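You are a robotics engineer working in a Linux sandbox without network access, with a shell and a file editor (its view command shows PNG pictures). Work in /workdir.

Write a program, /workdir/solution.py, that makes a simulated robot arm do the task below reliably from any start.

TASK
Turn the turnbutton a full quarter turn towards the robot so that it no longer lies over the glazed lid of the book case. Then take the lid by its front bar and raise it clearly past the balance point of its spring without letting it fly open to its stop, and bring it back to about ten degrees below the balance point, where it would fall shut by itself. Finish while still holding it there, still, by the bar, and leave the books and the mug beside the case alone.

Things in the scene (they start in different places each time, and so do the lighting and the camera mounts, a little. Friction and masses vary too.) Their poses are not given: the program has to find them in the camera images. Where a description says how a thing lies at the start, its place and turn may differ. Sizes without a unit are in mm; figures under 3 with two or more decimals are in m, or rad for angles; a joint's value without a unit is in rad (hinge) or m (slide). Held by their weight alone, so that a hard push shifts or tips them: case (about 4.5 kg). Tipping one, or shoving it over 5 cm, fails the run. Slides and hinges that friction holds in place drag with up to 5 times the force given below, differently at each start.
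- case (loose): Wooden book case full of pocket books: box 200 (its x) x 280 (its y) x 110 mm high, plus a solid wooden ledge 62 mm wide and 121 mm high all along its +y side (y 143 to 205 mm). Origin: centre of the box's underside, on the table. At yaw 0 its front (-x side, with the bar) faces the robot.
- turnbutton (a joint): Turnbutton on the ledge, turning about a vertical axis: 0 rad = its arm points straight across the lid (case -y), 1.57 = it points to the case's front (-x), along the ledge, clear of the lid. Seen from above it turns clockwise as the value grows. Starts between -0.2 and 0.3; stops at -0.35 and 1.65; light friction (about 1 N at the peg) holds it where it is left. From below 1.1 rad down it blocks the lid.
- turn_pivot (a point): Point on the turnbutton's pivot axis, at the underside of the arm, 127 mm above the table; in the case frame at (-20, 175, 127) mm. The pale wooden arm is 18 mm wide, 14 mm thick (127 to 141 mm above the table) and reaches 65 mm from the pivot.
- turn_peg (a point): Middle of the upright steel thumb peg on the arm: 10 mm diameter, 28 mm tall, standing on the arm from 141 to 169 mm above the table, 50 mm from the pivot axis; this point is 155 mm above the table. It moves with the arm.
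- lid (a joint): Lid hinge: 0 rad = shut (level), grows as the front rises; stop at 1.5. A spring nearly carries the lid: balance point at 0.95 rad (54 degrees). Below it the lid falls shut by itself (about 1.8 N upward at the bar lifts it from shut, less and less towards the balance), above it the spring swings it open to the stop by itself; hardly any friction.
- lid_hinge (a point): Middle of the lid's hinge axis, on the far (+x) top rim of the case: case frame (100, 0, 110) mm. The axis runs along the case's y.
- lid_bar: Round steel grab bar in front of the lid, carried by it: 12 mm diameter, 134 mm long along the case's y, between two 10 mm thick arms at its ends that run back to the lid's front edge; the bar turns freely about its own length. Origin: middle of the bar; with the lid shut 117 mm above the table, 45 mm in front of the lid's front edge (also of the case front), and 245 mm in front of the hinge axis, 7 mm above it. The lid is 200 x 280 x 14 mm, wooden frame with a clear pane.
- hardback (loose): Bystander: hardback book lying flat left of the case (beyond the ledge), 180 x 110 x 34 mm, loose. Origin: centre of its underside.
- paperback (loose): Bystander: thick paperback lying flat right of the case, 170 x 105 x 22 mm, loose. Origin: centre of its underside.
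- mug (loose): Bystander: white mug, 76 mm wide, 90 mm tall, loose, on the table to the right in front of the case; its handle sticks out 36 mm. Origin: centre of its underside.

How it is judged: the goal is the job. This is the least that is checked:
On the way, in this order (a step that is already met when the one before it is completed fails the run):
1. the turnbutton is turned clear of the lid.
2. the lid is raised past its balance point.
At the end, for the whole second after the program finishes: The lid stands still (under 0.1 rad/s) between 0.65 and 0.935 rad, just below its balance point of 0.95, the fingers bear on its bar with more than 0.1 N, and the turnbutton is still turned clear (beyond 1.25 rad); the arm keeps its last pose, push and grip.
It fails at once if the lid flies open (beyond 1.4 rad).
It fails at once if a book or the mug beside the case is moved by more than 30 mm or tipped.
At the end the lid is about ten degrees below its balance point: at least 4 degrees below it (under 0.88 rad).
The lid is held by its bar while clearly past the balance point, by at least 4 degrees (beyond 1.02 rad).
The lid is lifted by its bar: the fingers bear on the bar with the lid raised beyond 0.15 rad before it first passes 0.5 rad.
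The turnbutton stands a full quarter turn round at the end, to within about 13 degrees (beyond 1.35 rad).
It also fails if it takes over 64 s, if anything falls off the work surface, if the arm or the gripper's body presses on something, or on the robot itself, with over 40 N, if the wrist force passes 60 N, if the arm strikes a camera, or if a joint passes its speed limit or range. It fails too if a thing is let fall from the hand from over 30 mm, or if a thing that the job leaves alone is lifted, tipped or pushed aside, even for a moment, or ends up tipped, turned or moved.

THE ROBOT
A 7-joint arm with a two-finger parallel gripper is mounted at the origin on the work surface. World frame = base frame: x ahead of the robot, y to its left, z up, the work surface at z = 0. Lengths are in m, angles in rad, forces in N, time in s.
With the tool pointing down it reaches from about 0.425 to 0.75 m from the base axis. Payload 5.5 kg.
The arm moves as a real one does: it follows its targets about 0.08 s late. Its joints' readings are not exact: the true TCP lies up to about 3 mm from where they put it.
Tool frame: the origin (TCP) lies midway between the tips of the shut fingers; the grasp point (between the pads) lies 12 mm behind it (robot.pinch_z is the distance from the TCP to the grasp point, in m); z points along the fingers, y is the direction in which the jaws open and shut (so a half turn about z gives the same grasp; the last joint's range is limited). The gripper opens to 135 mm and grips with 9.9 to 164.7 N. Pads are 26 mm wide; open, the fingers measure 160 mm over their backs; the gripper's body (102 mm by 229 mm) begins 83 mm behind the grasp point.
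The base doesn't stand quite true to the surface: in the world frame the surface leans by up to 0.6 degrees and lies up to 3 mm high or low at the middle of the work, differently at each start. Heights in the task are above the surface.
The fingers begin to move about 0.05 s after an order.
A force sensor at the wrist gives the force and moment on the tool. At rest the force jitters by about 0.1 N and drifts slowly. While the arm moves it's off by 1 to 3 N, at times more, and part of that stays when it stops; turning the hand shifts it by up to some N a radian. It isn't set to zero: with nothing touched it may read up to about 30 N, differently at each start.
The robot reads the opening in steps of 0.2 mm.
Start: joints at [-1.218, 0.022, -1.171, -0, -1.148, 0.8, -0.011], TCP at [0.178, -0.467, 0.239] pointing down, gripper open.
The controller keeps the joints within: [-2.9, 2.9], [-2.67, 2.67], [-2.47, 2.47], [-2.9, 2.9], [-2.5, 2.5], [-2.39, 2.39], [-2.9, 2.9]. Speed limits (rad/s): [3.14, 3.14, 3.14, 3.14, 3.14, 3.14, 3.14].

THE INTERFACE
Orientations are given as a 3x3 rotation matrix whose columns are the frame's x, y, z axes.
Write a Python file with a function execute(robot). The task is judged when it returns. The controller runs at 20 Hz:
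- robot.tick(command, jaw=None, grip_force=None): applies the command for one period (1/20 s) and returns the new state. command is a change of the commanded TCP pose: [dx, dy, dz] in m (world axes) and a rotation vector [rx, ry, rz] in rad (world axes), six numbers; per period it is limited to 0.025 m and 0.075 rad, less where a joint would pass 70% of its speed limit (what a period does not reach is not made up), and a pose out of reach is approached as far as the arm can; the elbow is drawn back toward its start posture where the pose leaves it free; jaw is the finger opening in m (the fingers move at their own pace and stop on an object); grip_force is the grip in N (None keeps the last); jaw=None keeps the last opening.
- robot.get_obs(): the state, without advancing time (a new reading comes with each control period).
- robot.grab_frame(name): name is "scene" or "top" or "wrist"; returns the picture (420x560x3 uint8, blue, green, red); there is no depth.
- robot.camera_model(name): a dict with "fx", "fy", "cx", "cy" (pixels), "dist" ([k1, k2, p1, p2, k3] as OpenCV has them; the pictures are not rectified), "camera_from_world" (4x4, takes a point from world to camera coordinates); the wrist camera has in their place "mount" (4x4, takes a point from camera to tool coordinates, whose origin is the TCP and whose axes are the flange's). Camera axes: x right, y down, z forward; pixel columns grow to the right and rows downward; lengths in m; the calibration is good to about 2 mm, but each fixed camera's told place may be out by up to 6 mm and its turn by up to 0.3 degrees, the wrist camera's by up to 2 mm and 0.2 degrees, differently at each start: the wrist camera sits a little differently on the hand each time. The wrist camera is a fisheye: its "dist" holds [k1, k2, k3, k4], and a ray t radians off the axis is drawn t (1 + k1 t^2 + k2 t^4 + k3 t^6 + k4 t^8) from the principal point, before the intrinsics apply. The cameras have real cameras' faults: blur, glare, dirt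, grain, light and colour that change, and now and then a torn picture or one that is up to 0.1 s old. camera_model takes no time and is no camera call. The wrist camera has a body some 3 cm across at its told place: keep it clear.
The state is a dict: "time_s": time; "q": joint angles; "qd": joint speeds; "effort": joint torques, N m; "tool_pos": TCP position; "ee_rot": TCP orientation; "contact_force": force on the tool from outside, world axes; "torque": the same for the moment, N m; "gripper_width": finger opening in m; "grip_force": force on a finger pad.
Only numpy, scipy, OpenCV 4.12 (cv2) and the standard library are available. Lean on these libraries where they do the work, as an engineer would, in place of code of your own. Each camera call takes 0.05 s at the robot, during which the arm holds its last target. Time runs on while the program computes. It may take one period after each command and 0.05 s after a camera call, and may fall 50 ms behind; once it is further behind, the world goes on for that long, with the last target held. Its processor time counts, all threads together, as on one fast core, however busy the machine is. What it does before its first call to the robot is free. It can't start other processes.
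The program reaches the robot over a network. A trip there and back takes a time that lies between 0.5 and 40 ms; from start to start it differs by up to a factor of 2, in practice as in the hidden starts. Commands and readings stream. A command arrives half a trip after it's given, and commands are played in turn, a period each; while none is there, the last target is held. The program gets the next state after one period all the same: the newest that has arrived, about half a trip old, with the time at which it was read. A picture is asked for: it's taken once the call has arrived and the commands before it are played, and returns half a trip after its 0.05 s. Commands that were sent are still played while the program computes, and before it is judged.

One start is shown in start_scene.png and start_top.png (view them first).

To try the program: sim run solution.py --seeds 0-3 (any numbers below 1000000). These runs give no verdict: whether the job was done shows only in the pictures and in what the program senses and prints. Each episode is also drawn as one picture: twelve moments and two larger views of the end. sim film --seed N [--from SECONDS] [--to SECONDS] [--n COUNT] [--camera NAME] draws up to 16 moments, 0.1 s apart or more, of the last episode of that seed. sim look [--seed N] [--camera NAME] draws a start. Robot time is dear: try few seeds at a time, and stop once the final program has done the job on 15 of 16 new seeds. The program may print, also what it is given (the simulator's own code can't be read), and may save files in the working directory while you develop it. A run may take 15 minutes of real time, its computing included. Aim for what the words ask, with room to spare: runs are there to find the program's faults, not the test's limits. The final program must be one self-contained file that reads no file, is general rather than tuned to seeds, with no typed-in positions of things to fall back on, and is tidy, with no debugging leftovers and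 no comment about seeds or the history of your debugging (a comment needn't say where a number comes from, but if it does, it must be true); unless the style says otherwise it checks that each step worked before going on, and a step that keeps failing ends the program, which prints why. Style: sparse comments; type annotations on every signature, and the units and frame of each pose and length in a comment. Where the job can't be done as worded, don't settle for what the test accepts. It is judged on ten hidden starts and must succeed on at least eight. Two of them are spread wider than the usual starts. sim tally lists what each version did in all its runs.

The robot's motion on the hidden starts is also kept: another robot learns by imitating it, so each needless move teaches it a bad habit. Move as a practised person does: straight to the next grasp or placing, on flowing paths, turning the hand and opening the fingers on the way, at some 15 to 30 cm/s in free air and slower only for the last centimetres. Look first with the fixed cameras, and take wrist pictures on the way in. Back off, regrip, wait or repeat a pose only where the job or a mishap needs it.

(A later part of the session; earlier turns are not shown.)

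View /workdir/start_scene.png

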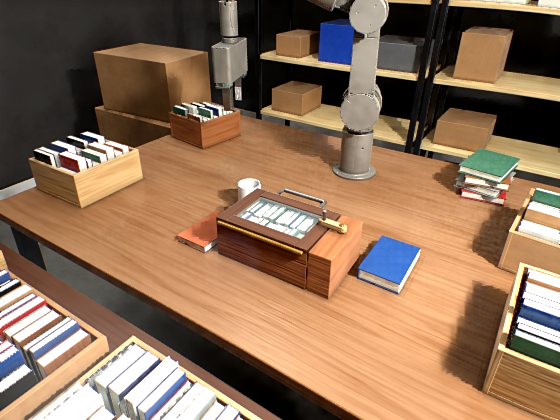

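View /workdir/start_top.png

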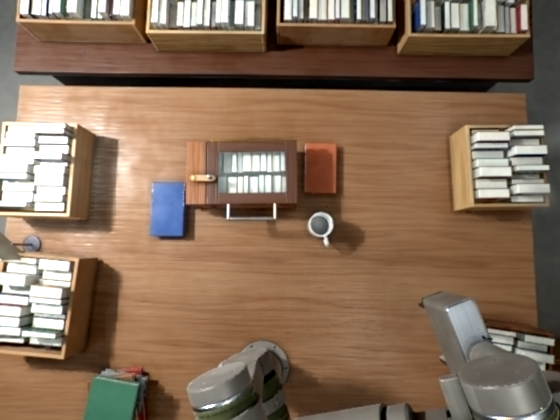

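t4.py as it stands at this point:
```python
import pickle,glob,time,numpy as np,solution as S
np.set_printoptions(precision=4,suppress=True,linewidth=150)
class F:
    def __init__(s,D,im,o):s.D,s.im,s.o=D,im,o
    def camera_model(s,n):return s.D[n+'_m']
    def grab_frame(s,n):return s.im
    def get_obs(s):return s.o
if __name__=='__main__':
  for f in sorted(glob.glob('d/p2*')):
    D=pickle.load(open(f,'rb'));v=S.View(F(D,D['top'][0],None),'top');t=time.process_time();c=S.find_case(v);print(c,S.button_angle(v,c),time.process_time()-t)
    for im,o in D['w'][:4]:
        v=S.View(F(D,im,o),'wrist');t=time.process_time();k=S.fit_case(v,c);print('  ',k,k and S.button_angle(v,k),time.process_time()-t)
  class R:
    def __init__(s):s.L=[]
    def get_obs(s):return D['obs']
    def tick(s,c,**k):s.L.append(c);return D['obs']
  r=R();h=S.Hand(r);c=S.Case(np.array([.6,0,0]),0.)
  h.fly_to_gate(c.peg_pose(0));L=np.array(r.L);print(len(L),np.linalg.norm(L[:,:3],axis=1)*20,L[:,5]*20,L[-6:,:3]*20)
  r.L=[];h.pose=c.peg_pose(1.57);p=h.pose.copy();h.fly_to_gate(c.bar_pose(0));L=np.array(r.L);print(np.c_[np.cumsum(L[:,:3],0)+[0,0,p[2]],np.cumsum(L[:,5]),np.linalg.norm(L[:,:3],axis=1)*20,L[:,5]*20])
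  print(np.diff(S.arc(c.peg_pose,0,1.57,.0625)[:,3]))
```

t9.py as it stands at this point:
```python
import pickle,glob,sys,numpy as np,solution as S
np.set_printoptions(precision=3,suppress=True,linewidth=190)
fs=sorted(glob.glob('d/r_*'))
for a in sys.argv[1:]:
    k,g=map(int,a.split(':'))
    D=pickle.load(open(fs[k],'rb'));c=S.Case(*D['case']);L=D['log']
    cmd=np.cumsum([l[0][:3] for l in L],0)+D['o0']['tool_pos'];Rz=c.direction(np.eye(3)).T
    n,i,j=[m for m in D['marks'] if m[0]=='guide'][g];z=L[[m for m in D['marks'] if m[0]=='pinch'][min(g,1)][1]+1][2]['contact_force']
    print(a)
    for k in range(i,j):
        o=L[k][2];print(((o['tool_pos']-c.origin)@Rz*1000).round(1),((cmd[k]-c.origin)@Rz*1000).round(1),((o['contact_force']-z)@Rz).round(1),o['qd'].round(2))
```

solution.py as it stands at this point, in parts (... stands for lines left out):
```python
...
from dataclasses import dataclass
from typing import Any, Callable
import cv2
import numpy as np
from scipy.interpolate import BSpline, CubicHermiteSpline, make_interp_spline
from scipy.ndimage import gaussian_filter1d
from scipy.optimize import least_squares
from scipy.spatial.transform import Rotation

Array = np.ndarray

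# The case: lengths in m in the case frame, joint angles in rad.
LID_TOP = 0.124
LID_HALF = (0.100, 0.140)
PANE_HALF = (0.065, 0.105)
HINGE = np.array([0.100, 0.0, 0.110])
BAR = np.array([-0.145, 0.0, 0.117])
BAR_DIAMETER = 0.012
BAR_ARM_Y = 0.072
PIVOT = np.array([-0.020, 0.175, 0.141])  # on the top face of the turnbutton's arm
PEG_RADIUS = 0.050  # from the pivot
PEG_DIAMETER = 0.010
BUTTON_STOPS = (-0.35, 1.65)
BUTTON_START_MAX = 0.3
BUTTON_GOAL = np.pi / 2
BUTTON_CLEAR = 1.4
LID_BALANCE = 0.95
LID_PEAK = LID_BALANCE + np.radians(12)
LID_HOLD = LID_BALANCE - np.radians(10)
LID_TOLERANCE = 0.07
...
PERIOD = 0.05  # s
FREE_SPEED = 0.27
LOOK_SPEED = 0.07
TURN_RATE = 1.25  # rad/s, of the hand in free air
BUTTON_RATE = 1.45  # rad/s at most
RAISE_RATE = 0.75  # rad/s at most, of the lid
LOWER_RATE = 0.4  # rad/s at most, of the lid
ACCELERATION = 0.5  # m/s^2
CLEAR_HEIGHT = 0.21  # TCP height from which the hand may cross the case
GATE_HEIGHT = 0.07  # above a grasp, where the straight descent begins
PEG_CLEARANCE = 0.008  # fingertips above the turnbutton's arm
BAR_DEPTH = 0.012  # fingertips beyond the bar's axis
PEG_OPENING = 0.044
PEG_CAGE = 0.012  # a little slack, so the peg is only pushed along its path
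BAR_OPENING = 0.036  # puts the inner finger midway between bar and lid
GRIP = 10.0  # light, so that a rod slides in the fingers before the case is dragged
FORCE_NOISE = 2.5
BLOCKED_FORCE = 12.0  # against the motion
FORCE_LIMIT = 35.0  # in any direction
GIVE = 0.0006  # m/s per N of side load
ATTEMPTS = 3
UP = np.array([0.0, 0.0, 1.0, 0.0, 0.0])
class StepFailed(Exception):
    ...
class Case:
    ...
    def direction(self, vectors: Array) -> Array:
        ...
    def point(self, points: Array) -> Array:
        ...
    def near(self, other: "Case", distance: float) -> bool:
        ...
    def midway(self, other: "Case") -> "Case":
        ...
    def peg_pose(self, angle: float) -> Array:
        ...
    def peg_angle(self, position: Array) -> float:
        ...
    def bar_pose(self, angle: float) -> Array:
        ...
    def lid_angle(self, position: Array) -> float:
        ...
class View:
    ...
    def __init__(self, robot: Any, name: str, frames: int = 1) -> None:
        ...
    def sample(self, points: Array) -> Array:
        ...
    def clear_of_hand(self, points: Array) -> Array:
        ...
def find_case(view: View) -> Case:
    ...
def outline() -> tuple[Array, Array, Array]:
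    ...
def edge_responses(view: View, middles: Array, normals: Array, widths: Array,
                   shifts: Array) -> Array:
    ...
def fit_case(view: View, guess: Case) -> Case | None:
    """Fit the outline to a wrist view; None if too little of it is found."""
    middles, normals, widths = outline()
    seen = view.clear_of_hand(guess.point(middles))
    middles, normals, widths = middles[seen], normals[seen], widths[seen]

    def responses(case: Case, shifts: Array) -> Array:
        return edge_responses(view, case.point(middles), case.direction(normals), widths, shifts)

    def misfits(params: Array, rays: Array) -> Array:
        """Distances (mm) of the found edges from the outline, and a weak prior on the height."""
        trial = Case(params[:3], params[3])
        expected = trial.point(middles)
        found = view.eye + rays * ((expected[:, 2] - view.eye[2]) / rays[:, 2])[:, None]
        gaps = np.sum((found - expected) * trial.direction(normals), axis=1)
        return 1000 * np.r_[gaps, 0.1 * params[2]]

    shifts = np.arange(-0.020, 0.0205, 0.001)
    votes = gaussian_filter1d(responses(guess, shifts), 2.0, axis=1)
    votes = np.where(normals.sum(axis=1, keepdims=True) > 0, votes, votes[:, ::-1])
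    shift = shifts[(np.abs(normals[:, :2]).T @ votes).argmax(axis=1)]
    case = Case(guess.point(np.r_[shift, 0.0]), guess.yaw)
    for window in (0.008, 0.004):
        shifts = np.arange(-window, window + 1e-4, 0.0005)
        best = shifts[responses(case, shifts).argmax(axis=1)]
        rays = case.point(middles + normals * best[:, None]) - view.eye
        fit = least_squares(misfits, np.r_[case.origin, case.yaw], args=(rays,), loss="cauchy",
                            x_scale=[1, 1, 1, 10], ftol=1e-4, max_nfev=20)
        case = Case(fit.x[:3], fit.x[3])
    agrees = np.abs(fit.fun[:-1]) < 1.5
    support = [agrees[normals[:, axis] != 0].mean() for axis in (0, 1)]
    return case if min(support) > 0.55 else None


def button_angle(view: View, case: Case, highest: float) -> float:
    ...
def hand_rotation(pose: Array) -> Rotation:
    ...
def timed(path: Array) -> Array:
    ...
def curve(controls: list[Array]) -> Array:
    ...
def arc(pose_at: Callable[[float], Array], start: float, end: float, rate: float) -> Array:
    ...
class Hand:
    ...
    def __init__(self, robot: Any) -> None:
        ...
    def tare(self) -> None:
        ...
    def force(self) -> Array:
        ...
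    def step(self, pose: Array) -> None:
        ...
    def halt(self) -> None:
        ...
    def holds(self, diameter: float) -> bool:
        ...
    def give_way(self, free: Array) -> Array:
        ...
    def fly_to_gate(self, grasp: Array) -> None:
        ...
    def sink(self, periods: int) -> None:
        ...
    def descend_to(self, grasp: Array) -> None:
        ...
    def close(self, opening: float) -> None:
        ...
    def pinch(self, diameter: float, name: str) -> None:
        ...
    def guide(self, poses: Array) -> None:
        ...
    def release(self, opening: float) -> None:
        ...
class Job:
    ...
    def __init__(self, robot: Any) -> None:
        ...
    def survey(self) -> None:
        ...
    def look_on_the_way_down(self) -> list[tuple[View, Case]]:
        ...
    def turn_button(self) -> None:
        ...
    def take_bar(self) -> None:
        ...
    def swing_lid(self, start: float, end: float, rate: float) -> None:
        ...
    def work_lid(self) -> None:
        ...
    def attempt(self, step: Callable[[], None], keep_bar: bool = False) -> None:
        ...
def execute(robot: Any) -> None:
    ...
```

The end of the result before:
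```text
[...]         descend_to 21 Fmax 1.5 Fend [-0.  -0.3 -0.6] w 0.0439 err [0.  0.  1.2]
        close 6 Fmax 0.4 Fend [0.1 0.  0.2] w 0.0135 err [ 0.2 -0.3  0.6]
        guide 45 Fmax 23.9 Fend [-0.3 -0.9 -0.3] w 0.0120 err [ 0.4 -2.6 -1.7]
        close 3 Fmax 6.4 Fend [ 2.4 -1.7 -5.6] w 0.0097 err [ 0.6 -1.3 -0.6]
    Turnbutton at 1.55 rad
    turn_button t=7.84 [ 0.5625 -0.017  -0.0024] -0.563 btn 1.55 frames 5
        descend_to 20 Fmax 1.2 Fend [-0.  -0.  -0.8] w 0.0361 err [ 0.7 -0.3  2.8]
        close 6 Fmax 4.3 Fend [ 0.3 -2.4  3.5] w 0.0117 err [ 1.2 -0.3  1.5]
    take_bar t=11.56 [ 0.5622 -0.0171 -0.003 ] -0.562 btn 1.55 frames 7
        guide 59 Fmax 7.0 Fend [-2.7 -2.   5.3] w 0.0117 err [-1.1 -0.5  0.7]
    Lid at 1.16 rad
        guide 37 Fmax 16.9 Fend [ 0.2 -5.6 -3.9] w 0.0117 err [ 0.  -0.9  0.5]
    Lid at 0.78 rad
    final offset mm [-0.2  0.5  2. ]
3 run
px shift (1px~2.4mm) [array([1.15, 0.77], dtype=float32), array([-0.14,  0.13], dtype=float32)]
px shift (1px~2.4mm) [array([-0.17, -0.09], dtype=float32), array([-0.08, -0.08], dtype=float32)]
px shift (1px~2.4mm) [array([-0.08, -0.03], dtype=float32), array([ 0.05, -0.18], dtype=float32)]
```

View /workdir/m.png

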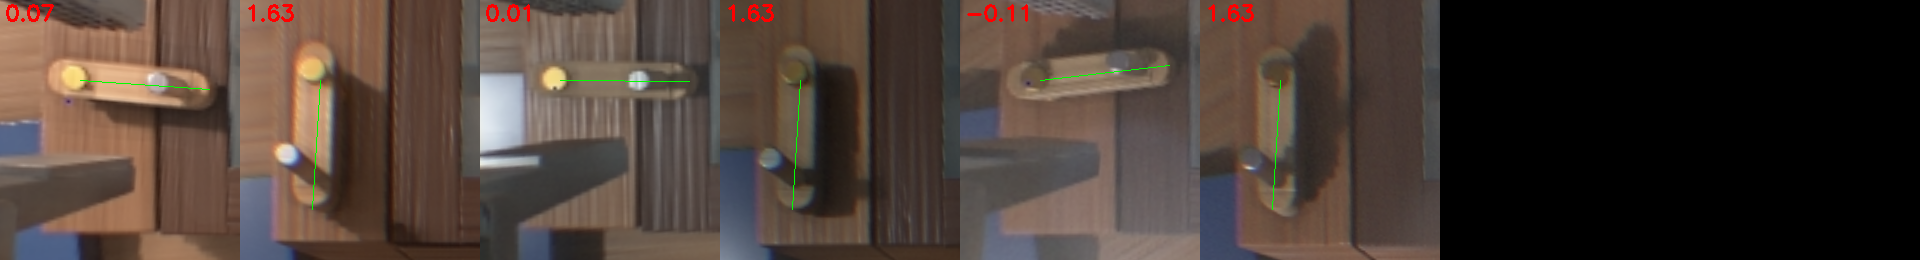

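```bash
cd /workdir; sed -i "s/if m\[0\]=='pinch'\]\[min(g,1)\]/if m[0]=='close'][2*min(g,1)]/" t9.py; python3 t9.py -1:0 | head -24;  python3 t9.py -3:2 | head -20; python3 t9.py -2:2 | head -20
```

```text
-1:0
[-13.8 125.4 150.1] [-14.2 125.6 149.5] [ 0.  -0.1  0.1] [ 0.  0.  0.  0.  0. -0.  0.]
[-13.9 125.5 150.1] [-14.3 125.6 149.5] [ 0.1 -0.1  0.1] [ 0. -0.  0.  0. -0. -0. -0.]
[-13.8 125.5 150.1] [-14.4 125.6 149.5] [-0.  0.  0.] [ 0.  0.  0.  0.  0. -0. -0.]
[-13.7 125.5 150.1] [-14.7 125.5 149.5] [-0.1 -0.1  0.1] [-0.   -0.    0.    0.   -0.   -0.01 -0.  ]
[-13.7 125.6 150. ] [-15.2 125.5 149.5] [-0. -0.  1.] [ 0.    0.   -0.01 -0.   -0.   -0.01  0.16]
[-13.8 125.4 149.5] [-15.8 125.4 149.5] [-0.1  0.1  0.2] [ 0.    0.   -0.03  0.   -0.   -0.01  0.2 ]
[-13.9 125.3 148.9] [-16.7 125.4 149.5] [ 0.2 -0.9  7.1] [-0.   -0.   -0.02 -0.    0.   -0.01  0.27]
[-14.2 125.2 148.3] [-17.7 125.3 149.7] [-0.7 -2.  17.8] [ 0.   -0.   -0.02  0.    0.   -0.01  0.35]
[-14.4 124.9 148. ] [-19.1 125.2 150.1] [-1.8 -1.8 23.6] [ 0.   -0.03 -0.03 -0.   -0.   -0.01  0.44]
[-14.6 124.8 148.2] [-20.6 125.2 150.8] [-1.6 -0.8 18.8] [ 0.   -0.05 -0.05  0.   -0.02 -0.03  0.54]
[-15.2 124.6 148.4] [-22.4 125.2 151.3] [-0.8 -0.3 15.8] [ 0.02 -0.06 -0.06 -0.   -0.03 -0.04  0.64]
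[-16.6 124.4 148.6] [-24.4 125.4 151.7] [-1.2  1.  12. ] [ 0.03 -0.07 -0.07 -0.   -0.04 -0.04  0.74]
[-18.5 124.3 148.7] [-26.7 125.7 152. ] [-0.7  1.5  9.7] [ 0.04 -0.08 -0.08 -0.   -0.04 -0.03  0.85]
[-20.6 124.3 148.7] [-29.1 126.1 152.2] [0.4 0.5 9.5] [ 0.05 -0.08 -0.09 -0.   -0.05 -0.04  0.94]
[-23.1 124.4 148.8] [-31.7 126.7 152.4] [0.4 0.2 9. ] [ 0.06 -0.08 -0.09 -0.   -0.05 -0.04  1.04]
[-25.7 124.7 148.8] [-34.4 127.5 152.6] [ 0.2 -0.8  8.2] [ 0.07 -0.09 -0.09 -0.   -0.05 -0.04  1.13]
[-28.5 125.1 148.9] [-37.3 128.5 152.8] [ 0.3 -1.5  7.3] [ 0.08 -0.08 -0.09  0.   -0.05 -0.04  1.21]
[-31.5 125.7 148.9] [-40.2 129.6 152.9] [-0.4 -2.1  5.6] [ 0.08 -0.08 -0.09 -0.   -0.05 -0.04  1.28]
[-34.5 126.6 149. ] [-43.2 131.1 153. ] [-0.5 -3.6  6.2] [ 0.09 -0.08 -0.08 -0.   -0.04 -0.03  1.35]
[-37.6 127.7 149. ] [-46.1 132.7 153.2] [-0.1 -2.4  5.2] [ 0.1  -0.07 -0.07  0.   -0.04 -0.03  1.4 ]
[-40.8 129.1 149. ] [-49.  134.6 153.3] [-1.1 -3.5  4.5] [ 0.1  -0.06 -0.06  0.   -0.03 -0.03  1.45]
[-43.8 130.6 149. ] [-51.8 136.7 153.3] [-1.8 -3.3  4.7] [ 0.11 -0.05 -0.05  0.   -0.03 -0.02  1.48]
[-46.8 132.5 149.1] [-54.5 139.  153.4] [-1.8 -3.4  4.4] [ 0.11 -0.03 -0.03  0.   -0.02 -0.01  1.5 ]
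-3:2
[  9.3   0.1 325.3] [  8.7   2.9 325. ] [ 1.5 -4.1 -2.2] [0.   0.   0.   0.   0.02 0.02 0.  ]
[  9.6   0.1 325.4] [  8.6   2.9 324.9] [ 2.3 -5.1 -4.2] [ 0.    0.   -0.    0.    0.02  0.01 -0.  ]
[  9.9   0.1 325.5] [  8.4   2.8 324.7] [ 2.3 -4.8 -4.1] [0.   0.   0.   0.   0.02 0.   0.  ]
[ 10.1   0.1 325.6] [  7.9   2.7 324.5] [ 2.2 -3.6 -3.7] [ 0.  0.  0.  0.  0.  0. -0.]
[ 10.1   0.1 325.6] [  7.1   2.6 324.1] [ 2.1 -3.4 -2.4] [ 0.   -0.   -0.01 -0.    0.   -0.    0.  ]
[  9.6   0.2 324.9] [  6.    2.6 323.6] [-4.5 -7.9 14.4] [-0.   -0.03 -0.07 -0.    0.   -0.   -0.  ]
[  8.6   0.4 324.5] [  4.4   2.4 323.3] [ -3.4 -15.9  11.9] [-0.   -0.07 -0.11 -0.01  0.   -0.   -0.  ]
[  7.    0.8 323.9] [  2.4   2.  322.8] [ -0.5 -11.2   4.1] [-0.   -0.09 -0.15 -0.   -0.   -0.    0.  ]
[  5.2   1.3 323.1] [  0.2   1.7 321.9] [ -0.7 -11.6   5.5] [ 0.   -0.12 -0.17  0.   -0.07 -0.1  -0.  ]
[  3.4   1.8 322.4] [ -2.4   1.4 320.9] [ -0.3 -12.1   5.7] [ 0.   -0.15 -0.21  0.   -0.1  -0.15 -0.  ]
[  1.3   2.3 321.4] [ -5.3   1.2 319.7] [ -0.5 -10.1   5.1] [-0.02 -0.18 -0.24 -0.   -0.12 -0.18 -0.04]
[ -1.2   2.4 320.3] [ -8.5   0.9 318.2] [ -0.1 -11.2   5. ] [-0.03 -0.2  -0.27  0.   -0.13 -0.2  -0.03]
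[ -4.1   2.3 319. ] [-12.    0.7 316.6] [ -0.6 -10.1   4.2] [-0.03 -0.22 -0.3   0.   -0.15 -0.23 -0.04]
[ -7.3   2.2 317.4] [-15.6   0.4 314.8] [ 0.2 -8.9  2.9] [-0.03 -0.24 -0.33 -0.   -0.16 -0.25 -0.04]
[-10.8   2.1 315.7] [-19.4   0.2 312.8] [ 0.2 -7.7  2.4] [-0.04 -0.26 -0.35  0.   -0.17 -0.26 -0.04]
[-14.6   2.1 313.8] [-23.4   0.1 310.6] [ 0.5 -6.4  2.2] [-0.04 -0.27 -0.37  0.   -0.18 -0.28 -0.04]
[-18.4   2.  311.7] [-27.4  -0.  308.2] [ 0.6 -6.2  0.7] [-0.04 -0.28 -0.39 -0.   -0.18 -0.29 -0.04]
[-22.4   1.9 309.5] [-31.4  -0.1 305.7] [ 0.1 -5.9  0.5] [-0.04 -0.28 -0.39  0.   -0.18 -0.29 -0.05]
[-26.4   1.8 307.1] [-35.4  -0.2 303.1] [ 0.2 -5.9  0.4] [-0.04 -0.28 -0.4  -0.   -0.18 -0.3  -0.05]
-2:2
[  6.7  -0.5 327.7] [  7.9   0.3 327.1] [-1.4 -2.8  4.5] [-0.   -0.    0.    0.    0.02  0.01 -0.  ]
[  6.9  -0.5 327.8] [  7.7   0.3 327.1] [-1.1 -3.3  4.1] [-0.    0.   -0.    0.    0.01  0.01 -0.  ]
[  7.1  -0.4 327.9] [  7.4   0.2 327.1] [-1.3 -4.4  4.8] [-0.   -0.    0.   -0.    0.01  0.   -0.  ]
[  7.2  -0.4 328. ] [  6.8   0.2 326.9] [-1.5 -5.2  5.6] [-0.  0.  0.  0.  0.  0.  0.]
[  7.2  -0.4 328. ] [  6.    0.  326.7] [-1.5 -5.3  5.5] [-0. -0.  0.  0. -0. -0. -0.]
[  7.2  -0.5 327.9] [  4.8  -0.1 326.4] [-1.4 -4.8  8.8] [ 0.   -0.   -0.02  0.    0.    0.    0.  ]
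[  6.6  -0.6 327.5] [  3.3  -0.2 325.9] [-4.4  1.1 14.3] [ 0.   -0.05 -0.07  0.    0.   -0.    0.  ]
[  5.4  -0.8 327.1] [  1.3  -0.1 325.5] [-1.7 11.7  7. ] [ 0.   -0.08 -0.12  0.01 -0.   -0.01 -0.  ]
[  4.4  -1.  326.7] [ -1.    0.2 324.7] [-2.4 18.5  9.3] [-0.   -0.11 -0.14 -0.   -0.04 -0.1   0.  ]
[  3.   -1.3 326. ] [ -3.6   0.7 323.8] [-1.3 13.8  6.7] [ 0.02 -0.13 -0.17  0.   -0.08 -0.12 -0.  ]
[  0.6  -1.2 325. ] [ -6.5   1.  322.6] [-1.6 12.7  5.5] [ 0.03 -0.15 -0.2  -0.   -0.1  -0.14  0.04]
[ -2.1  -1.2 323.8] [ -9.8   1.3 321.2] [-0.9  9.5  3.9] [ 0.03 -0.17 -0.23 -0.   -0.11 -0.15  0.05]
[ -5.3  -1.2 322.4] [-13.2   1.5 319.6] [-0.1  6.6  2.5] [ 0.04 -0.19 -0.26 -0.   -0.12 -0.17  0.04]
[ -8.6  -1.1 320.7] [-16.9   1.7 317.7] [0.  5.5 1.8] [ 0.04 -0.21 -0.29 -0.   -0.13 -0.19  0.05]
[-12.2  -1.1 318.9] [-20.7   1.8 315.7] [0.5 4.7 0.9] [ 0.04 -0.23 -0.31  0.   -0.14 -0.21  0.04]
[-15.9  -1.1 316.9] [-24.6   1.8 313.5] [0.2 3.8 0.3] [ 0.04 -0.24 -0.33 -0.   -0.14 -0.22  0.05]
[-19.8  -1.1 314.8] [-28.6   1.9 311.1] [1.1 3.6 0.1] [ 0.04 -0.25 -0.34  0.   -0.15 -0.23  0.05]
[-23.7  -1.1 312.6] [-32.6   1.9 308.6] [ 0.9  3.1 -0.1] [ 0.05 -0.25 -0.35  0.   -0.15 -0.24  0.05]
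[-27.8  -1.1 310.1] [-36.6   1.9 306. ] [ 1.3  2.4 -0.6] [ 0.05 -0.26 -0.35  0.   -0.15 -0.24  0.05]
```

```bash
cd /workdir; cat > tail2.py <<'E'

def execute(robot):
    j=Job(robot);h=j.hand;j.survey();h.release(PEG_OPENING);h.fly_to_gate(j.case.peg_pose(j.button))
    S=j.look_on_the_way_down();c=S[0][1].midway(S[1][1]);b=button_angle(*S[1],.3)
    for _ in range(5):h.step(h.pose)
    st=fit_case(View(robot,'wrist'),c)
    print('z est moving',[round(1000*s[1].origin[2],1) for s in S],'static',round(1000*st.origin[2],1))
    h.descend_to(c.peg_pose(b)+.008*UP);h.close(PEG_CAGE)
    def touch(z0):
        for _ in range(3):h.step(h.pose)
        h.tare()
        for _ in range(90):
            h.step(h.pose-.0004*UP)
            if h.force[2]>4:break
        print('touch: TCP above estimated surface',round(1000*(h.state['tool_pos'][2]-c.origin[2]-z0),1),'above nominal',round(1000*(h.state['tool_pos'][2]-z0),1))
    touch(.141)
    h.jaw=.03
    for _ in range(15):h.step(h.pose+.003*UP)
    h.jaw=0;t=h.pose.copy();t[:3]=c.point(np.array([.05,.122,.19]));p=h.pose.copy()
    for s in np.linspace(0,1,12):h.step(p+s*(t-p))
    for _ in range(17):h.step(h.pose-.003*UP)
    touch(.124)
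E
cat solution.py tail2.py > dev2.py; sim run dev2.py --seeds 9,19,25,28,44 | grep -v -e drawn -e peaks -e printed
```

```text
seed 9: ran (12.9 s, 0.17 s of it while the program computed)
    z est moving [np.float64(-3.6), np.float64(-3.8)] static -4.3
    touch: TCP above estimated surface 3.4 above nominal -0.3
    touch: TCP above estimated surface 3.5 above nominal -0.2
seed 19: ran (11.47 s, 0.16 s of it while the program computed)
    z est moving [np.float64(3.8), np.float64(-0.7)] static 3.0
    touch: TCP above estimated surface 15.8 above nominal 17.3
    touch: TCP above estimated surface 2.6 above nominal 4.1
seed 25: ran (12.16 s, 0.17 s of it while the program computed)
    z est moving [np.float64(-1.6), np.float64(-2.0)] static -2.9
    touch: TCP above estimated surface 3.3 above nominal 1.6
    touch: TCP above estimated surface 3.2 above nominal 1.5
seed 28: ran (11.47 s, 0.17 s of it while the program computed)
    z est moving [np.float64(-2.3), np.float64(-2.6)] static -2.2
    touch: TCP above estimated surface 7.5 above nominal 5.0
    touch: TCP above estimated surface 8.4 above nominal 5.9
seed 44: ran (13.07 s, 0.16 s of it while the program computed)
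    z est moving [np.float64(-3.2), np.float64(-2.9)] static -3.6
    touch: TCP above estimated surface 1.2 above nominal -1.8
    touch: TCP above estimated surface 1.9 above nominal -1.1
5 run
```

```bash
cd /workdir; cat > t10.py <<'E'
import pickle,glob,sys,numpy as np,solution as S,cv2
from t4 import F
np.set_printoptions(precision=1,suppress=True,linewidth=190)
fs=sorted(glob.glob('d/r_*'));T={9:(fs[2],-.2),14:(fs[3],None),11:(fs[6],None),19:(fs[7],4.1),25:(fs[8],1.5),28:(fs[9],5.5),44:(fs[10],-1.5)}
ims=[]
for s,(f,tr) in T.items():
    D=pickle.load(open(f,'rb'));c=S.Case(*D['case']);W=[x for x in D['frames'][:-2] if x[0]=='wrist']
    for n,im,a,b,m in (W[0],W[-1]):
        v=S.View(F({'wrist_m':m},im,a),'wrist');k=S.fit_case(v,c)
        M,N,Wd=S.outline()[:3];sh=np.arange(-.004,.0041,.0005);ok=v.clear_of_hand(k.point(M))
        r=sh[S.edge_responses(v,k.point(M),k.direction(N),Wd,sh).argmax(1)]*1000
        grp={}
        for i in np.where(ok)[0]:grp.setdefault((Wd[i],*N[i,:2]),[]).append(r[i])
        print(s,tr,k.origin*1000,' '.join('%s%s:%.1f'%('rod' if g[0] else 'rim',np.int8(g[1:]),np.median(x)) for g,x in sorted(grp.items())))
        if s in(28,44):
            U,V=np.meshgrid(np.arange(.11,-.16,-.0004),np.arange(.16,-.15,-.0004),indexing='ij');r=v.sample(k.point(np.dstack([U,V,0*U+.124]))).astype('u1').copy();p=lambda u,v:(int((.16-v)*2500),int((.11-u)*2500))
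            for a_,b_ in(S.LID_HALF,S.PANE_HALF):cv2.rectangle(r,p(a_,b_),p(-a_,-b_),(0,255,0))
            ims.append(r)
cv2.imwrite('m.png',np.vstack([np.hstack(ims[:2]),np.hstack(ims[2:])]))
E
python3 t10.py
```

View /workdir/m.png

```text
9 -0.2 [621.2  -5.6  -3.4] rim[-1  0]:-0.5 rim[ 0 -1]:-0.5 rim[0 1]:-0.5 rim[1 0]:0.5 rod[ 0 -1]:0.0 rod[0 1]:-0.5 rod[1 0]:-2.0
9 -0.2 [624.9  -7.2  -6.1] rim[-1  0]:0.0 rim[0 1]:0.0 rim[1 0]:0.0 rod[0 1]:0.0 rod[1 0]:0.0
14 None [653.2  22.6   1.1] rim[-1  0]:-0.5 rim[ 0 -1]:-2.0 rim[0 1]:-0.5 rim[1 0]:0.0 rod[ 0 -1]:0.5 rod[0 1]:0.0 rod[1 0]:-1.0
14 None [656.   19.6  -3. ] rim[-1  0]:0.0 rim[0 1]:0.0 rim[1 0]:0.0 rod[0 1]:0.0 rod[1 0]:0.0
11 None [ 585.3 -246.7   -1.7] rim[-1  0]:0.0 rim[ 0 -1]:0.0 rim[0 1]:0.0 rim[1 0]:0.0 rod[ 0 -1]:0.5 rod[0 1]:0.0 rod[1 0]:-2.2
11 None [ 582.4 -250.7   -3.3] rim[-1  0]:-0.5 rim[0 1]:0.0 rim[1 0]:0.0 rod[0 1]:-0.5 rod[1 0]:0.0
19 4.1 [558.3 136.1  -0.3] rim[-1  0]:-0.2 rim[ 0 -1]:-1.5 rim[0 1]:0.0 rim[1 0]:0.5 rod[ 0 -1]:2.5 rod[0 1]:-0.5 rod[1 0]:-2.8
19 4.1 [555.9 132.3   0. ] rim[-1  0]:-1.0 rim[0 1]:0.5 rim[1 0]:-0.5 rod[0 1]:-0.5 rod[1 0]:-0.2
25 1.5 [606.6 -80.3  -5.1] rim[-1  0]:0.0 rim[ 0 -1]:-0.5 rim[0 1]:-1.0 rim[1 0]:0.0 rod[ 0 -1]:0.0 rod[0 1]:0.5 rod[1 0]:-2.0
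25 1.5 [606.1 -86.9  -5.1] rim[-1  0]:-0.5 rim[0 1]:0.0 rim[1 0]:0.0 rod[0 1]:-0.5 rod[1 0]:-0.2
28 5.5 [562.5 -17.   -2.4] rim[-1  0]:-0.5 rim[ 0 -1]:0.0 rim[0 1]:0.0 rim[1 0]:-0.2 rod[ 0 -1]:-0.5 rod[0 1]:-1.5 rod[1 0]:-2.5
28 5.5 [562.1 -17.3   0.5] rim[-1  0]:-0.5 rim[0 1]:0.0 rim[1 0]:-0.5 rod[0 1]:0.0 rod[1 0]:0.0
44 -1.5 [545.4  32.5  -3.1] rim[-1  0]:0.0 rim[ 0 -1]:-0.5 rim[0 1]:-0.5 rim[1 0]:0.0 rod[ 0 -1]:2.0 rod[0 1]:0.5 rod[1 0]:-0.5
44 -1.5 [546.2  27.8  -4.7] rim[-1  0]:0.0 rim[0 1]:0.0 rim[1 0]:0.0 rod[0 1]:0.0 rod[1 0]:0.0
```

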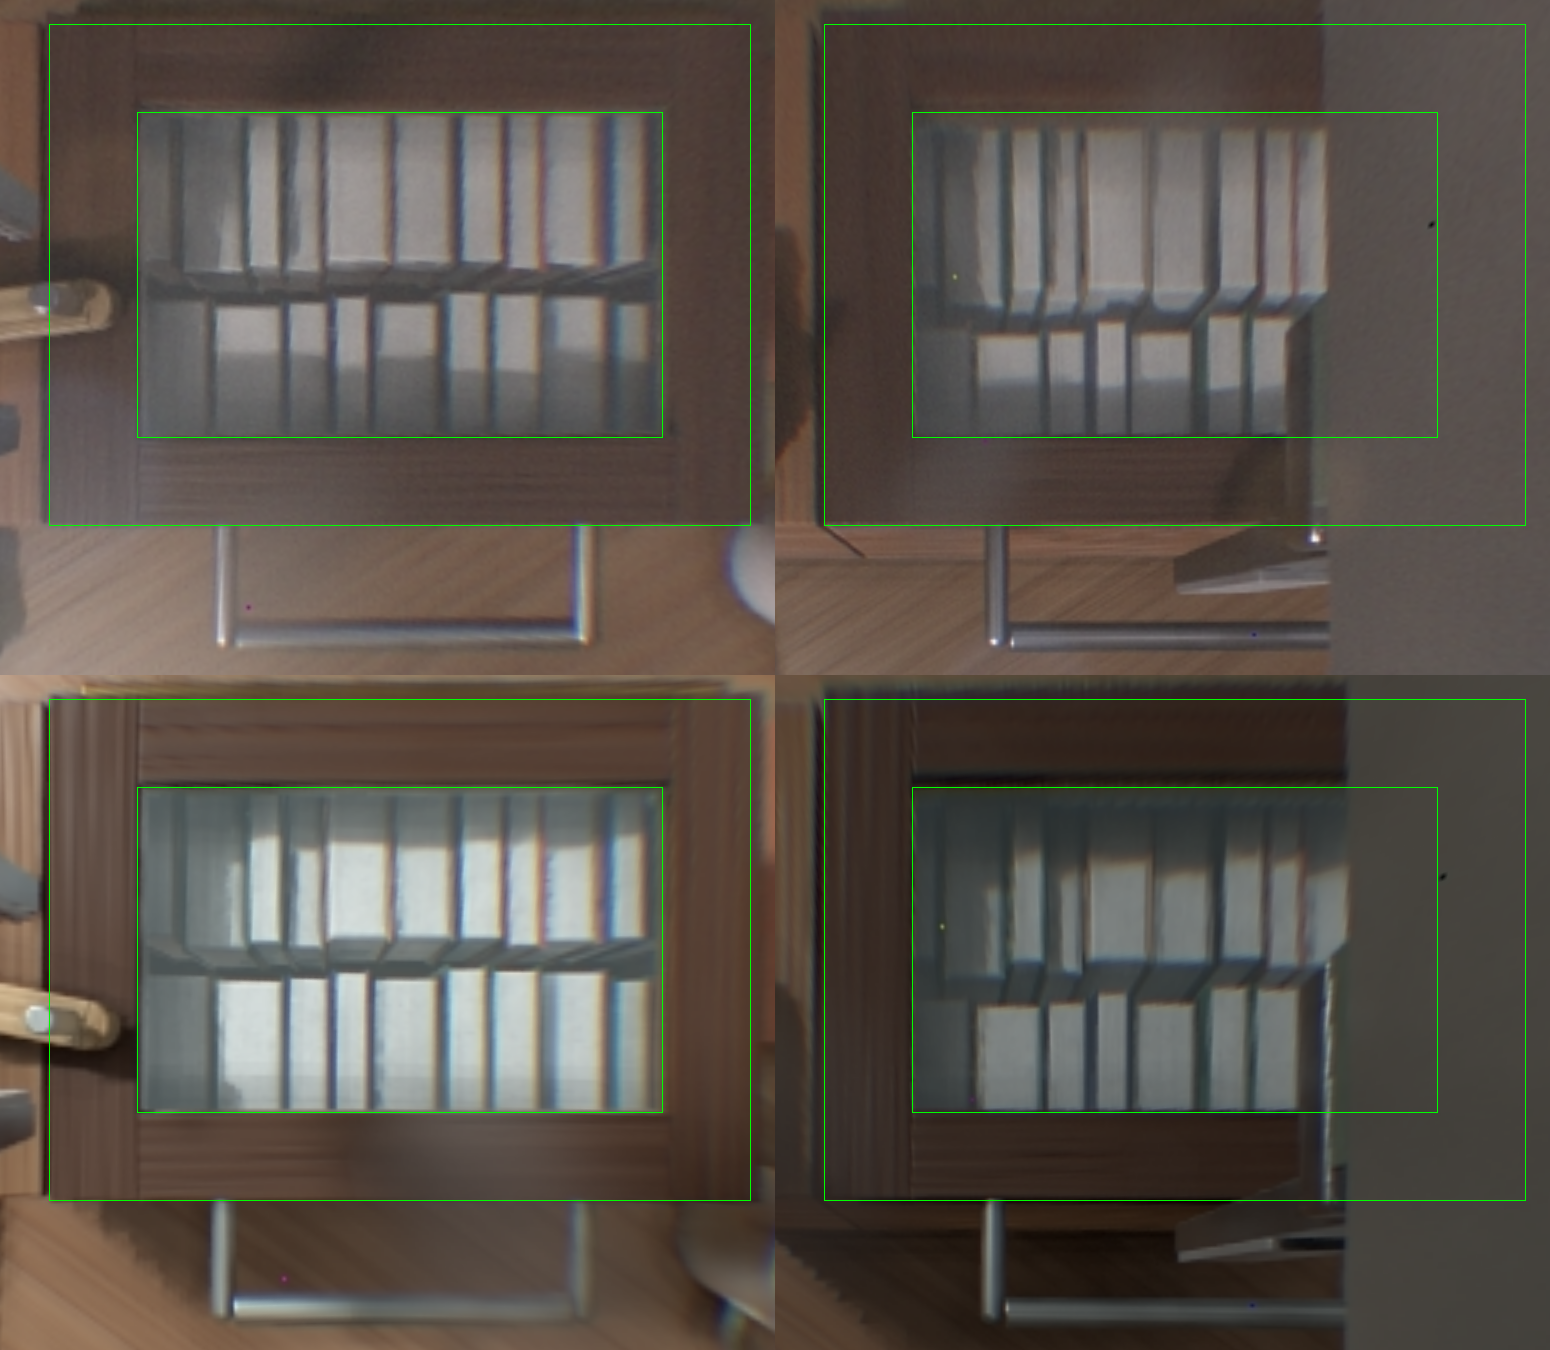

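```bash
cd /workdir; python3 - <<'E'
s=open('solution.py').read()
def rep(a,b):
    global s
    assert s.count(a)==1,a
    s=s.replace(a,b)
rep("PANE_HALF = (0.065, 0.105)\n","PANE_HALF = (0.065, 0.105)\nPANE_RECESS = 0.005  # of the glass below the lid's top\n")
rep('''    seen = view.clear_of_hand(''','''    facing = np.sum((guess.point(middles) - view.eye) * guess.direction(normals), axis=1) > 0
    middles[facing & (widths == 0), 2] -= PANE_RECESS  # the frame's inner wall shows there
    seen = view.clear_of_hand(''')
open('solution.py','w').write(s)
t=open('t10.py').read()
t=t.replace("ok=v.clear","M[(np.sum((k.point(M)-v.eye)*k.direction(N),1)>0)&(Wd==0),2]-=S.PANE_RECESS;ok=v.clear").replace("11:(fs[6],None)","25:(fs[6],1.5)").replace("25:(fs[8],1.5)","11:(fs[8],None)").replace("ims=[]","ims=[];S.PANE_RECESS=float(sys.argv[1])")
open('t10.py','w').write(t)
E
python3 t10.py 0.005; echo; python3 t10.py 0.007
```

```text
9 -0.2 [621.4  -5.4   0.7] rim[-1  0]:0.0 rim[ 0 -1]:0.0 rim[0 1]:0.0 rim[1 0]:0.0 rod[ 0 -1]:-1.5 rod[0 1]:-1.5 rod[1 0]:-0.2
9 -0.2 [624.5  -7.4  -1. ] rim[-1  0]:1.0 rim[0 1]:0.0 rim[1 0]:0.5 rod[0 1]:0.5 rod[1 0]:0.5
14 None [653.5  23.1   3.8] rim[-1  0]:0.5 rim[ 0 -1]:-0.5 rim[0 1]:0.0 rim[1 0]:0.0 rod[ 0 -1]:0.0 rod[0 1]:-0.5 rod[1 0]:0.0
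14 None [655.9  19.6   1.8] rim[-1  0]:1.5 rim[0 1]:0.0 rim[1 0]:0.0 rod[0 1]:0.0 rod[1 0]:0.3
25 1.5 [ 585.1 -246.5    4.1] rim[-1  0]:-0.5 rim[ 0 -1]:-0.5 rim[0 1]:-0.5 rim[1 0]:0.0 rod[ 0 -1]:-2.0 rod[0 1]:-1.0 rod[1 0]:-1.0
25 1.5 [ 581.9 -250.7    1.6] rim[-1  0]:1.0 rim[0 1]:0.0 rim[1 0]:0.5 rod[0 1]:0.0 rod[1 0]:0.5
19 4.1 [558.1 135.7   5.8] rim[-1  0]:-0.5 rim[ 0 -1]:-2.5 rim[0 1]:0.0 rim[1 0]:0.0 rod[ 0 -1]:0.0 rod[0 1]:-1.0 rod[1 0]:-0.5
19 4.1 [555.5 132.4   5. ] rim[-1  0]:0.5 rim[0 1]:0.0 rim[1 0]:0.0 rod[0 1]:-0.5 rod[1 0]:0.0
11 None [606.6 -80.4  -0.6] rim[-1  0]:0.0 rim[ 0 -1]:-0.5 rim[0 1]:-0.5 rim[1 0]:0.5 rod[ 0 -1]:-1.5 rod[0 1]:-0.5 rod[1 0]:-0.8
11 None [605.8 -86.8  -0.2] rim[-1  0]:1.0 rim[0 1]:0.0 rim[1 0]:0.0 rod[0 1]:0.0 rod[1 0]:0.3
28 5.5 [562.3 -16.9   3. ] rim[-1  0]:-1.0 rim[ 0 -1]:0.0 rim[0 1]:0.0 rim[1 0]:-0.2 rod[ 0 -1]:-3.0 rod[0 1]:-2.5 rod[1 0]:-0.5
28 5.5 [562.4 -17.1   1. ] rim[-1  0]:-0.5 rim[0 1]:0.0 rim[1 0]:-4.0 rod[0 1]:0.0 rod[1 0]:-0.5
44 -1.5 [545.9  32.7   0.8] rim[-1  0]:0.5 rim[ 0 -1]:0.0 rim[0 1]:0.0 rim[1 0]:0.0 rod[ 0 -1]:0.5 rod[0 1]:0.0 rod[1 0]:0.5
44 -1.5 [546.2  27.8  -0.3] rim[-1  0]:1.5 rim[0 1]:0.0 rim[1 0]:0.5 rod[0 1]:0.0 rod[1 0]:0.0

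9 -0.2 [621.6  -5.4   1.9] rim[-1  0]:0.5 rim[ 0 -1]:0.0 rim[0 1]:0.0 rim[1 0]:0.0 rod[ 0 -1]:-2.0 rod[0 1]:-1.5 rod[1 0]:0.0
9 -0.2 [624.4  -7.4   1. ] rim[-1  0]:1.5 rim[0 1]:0.0 rim[1 0]:0.5 rod[0 1]:0.5 rod[1 0]:0.5
14 None [653.7  23.1   4.8] rim[-1  0]:0.8 rim[ 0 -1]:0.0 rim[0 1]:0.0 rim[1 0]:0.0 rod[ 0 -1]:-0.5 rod[0 1]:-1.0 rod[1 0]:0.0
14 None [655.8  19.8   3.6] rim[-1  0]:2.0 rim[0 1]:0.0 rim[1 0]:0.0 rod[0 1]:0.0 rod[1 0]:0.3
25 1.5 [ 585.1 -246.6    5.6] rim[-1  0]:0.0 rim[ 0 -1]:-0.5 rim[0 1]:-0.5 rim[1 0]:0.3 rod[ 0 -1]:-2.5 rod[0 1]:-1.0 rod[1 0]:-0.5
25 1.5 [ 581.9 -250.6    3.5] rim[-1  0]:1.5 rim[0 1]:0.0 rim[1 0]:0.5 rod[0 1]:0.0 rod[1 0]:0.5
19 4.1 [558.4 136.2   6.3] rim[-1  0]:0.0 rim[ 0 -1]:-1.5 rim[0 1]:0.0 rim[1 0]:0.5 rod[ 0 -1]:0.5 rod[0 1]:-1.5 rod[1 0]:-0.5
19 4.1 [555.4 132.4   6.8] rim[-1  0]:0.8 rim[0 1]:0.0 rim[1 0]:0.5 rod[0 1]:-0.5 rod[1 0]:0.5
11 None [606.7 -80.6   1.2] rim[-1  0]:0.0 rim[ 0 -1]:-0.5 rim[0 1]:-0.5 rim[1 0]:0.3 rod[ 0 -1]:-2.0 rod[0 1]:-0.5 rod[1 0]:-0.5
11 None [605.7 -86.8   1.9] rim[-1  0]:1.5 rim[0 1]:0.0 rim[1 0]:0.0 rod[0 1]:0.0 rod[1 0]:0.3
28 5.5 [562.5 -17.1   4.7] rim[-1  0]:-0.5 rim[ 0 -1]:0.0 rim[0 1]:0.0 rim[1 0]:-0.5 rod[ 0 -1]:-4.0 rod[0 1]:-2.5 rod[1 0]:-0.5
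28 5.5 [562.2 -17.    1.9] rim[-1  0]:0.0 rim[0 1]:0.0 rim[1 0]:-2.5 rod[0 1]:0.0 rod[1 0]:0.0
44 -1.5 [546.1  32.8   2.2] rim[-1  0]:0.5 rim[ 0 -1]:0.0 rim[0 1]:0.0 rim[1 0]:0.0 rod[ 0 -1]:0.0 rod[0 1]:0.0 rod[1 0]:0.5
44 -1.5 [546.1  28.    1.7] rim[-1  0]:2.5 rim[0 1]:0.0 rim[1 0]:0.5 rod[0 1]:0.0 rod[1 0]:0.0
```

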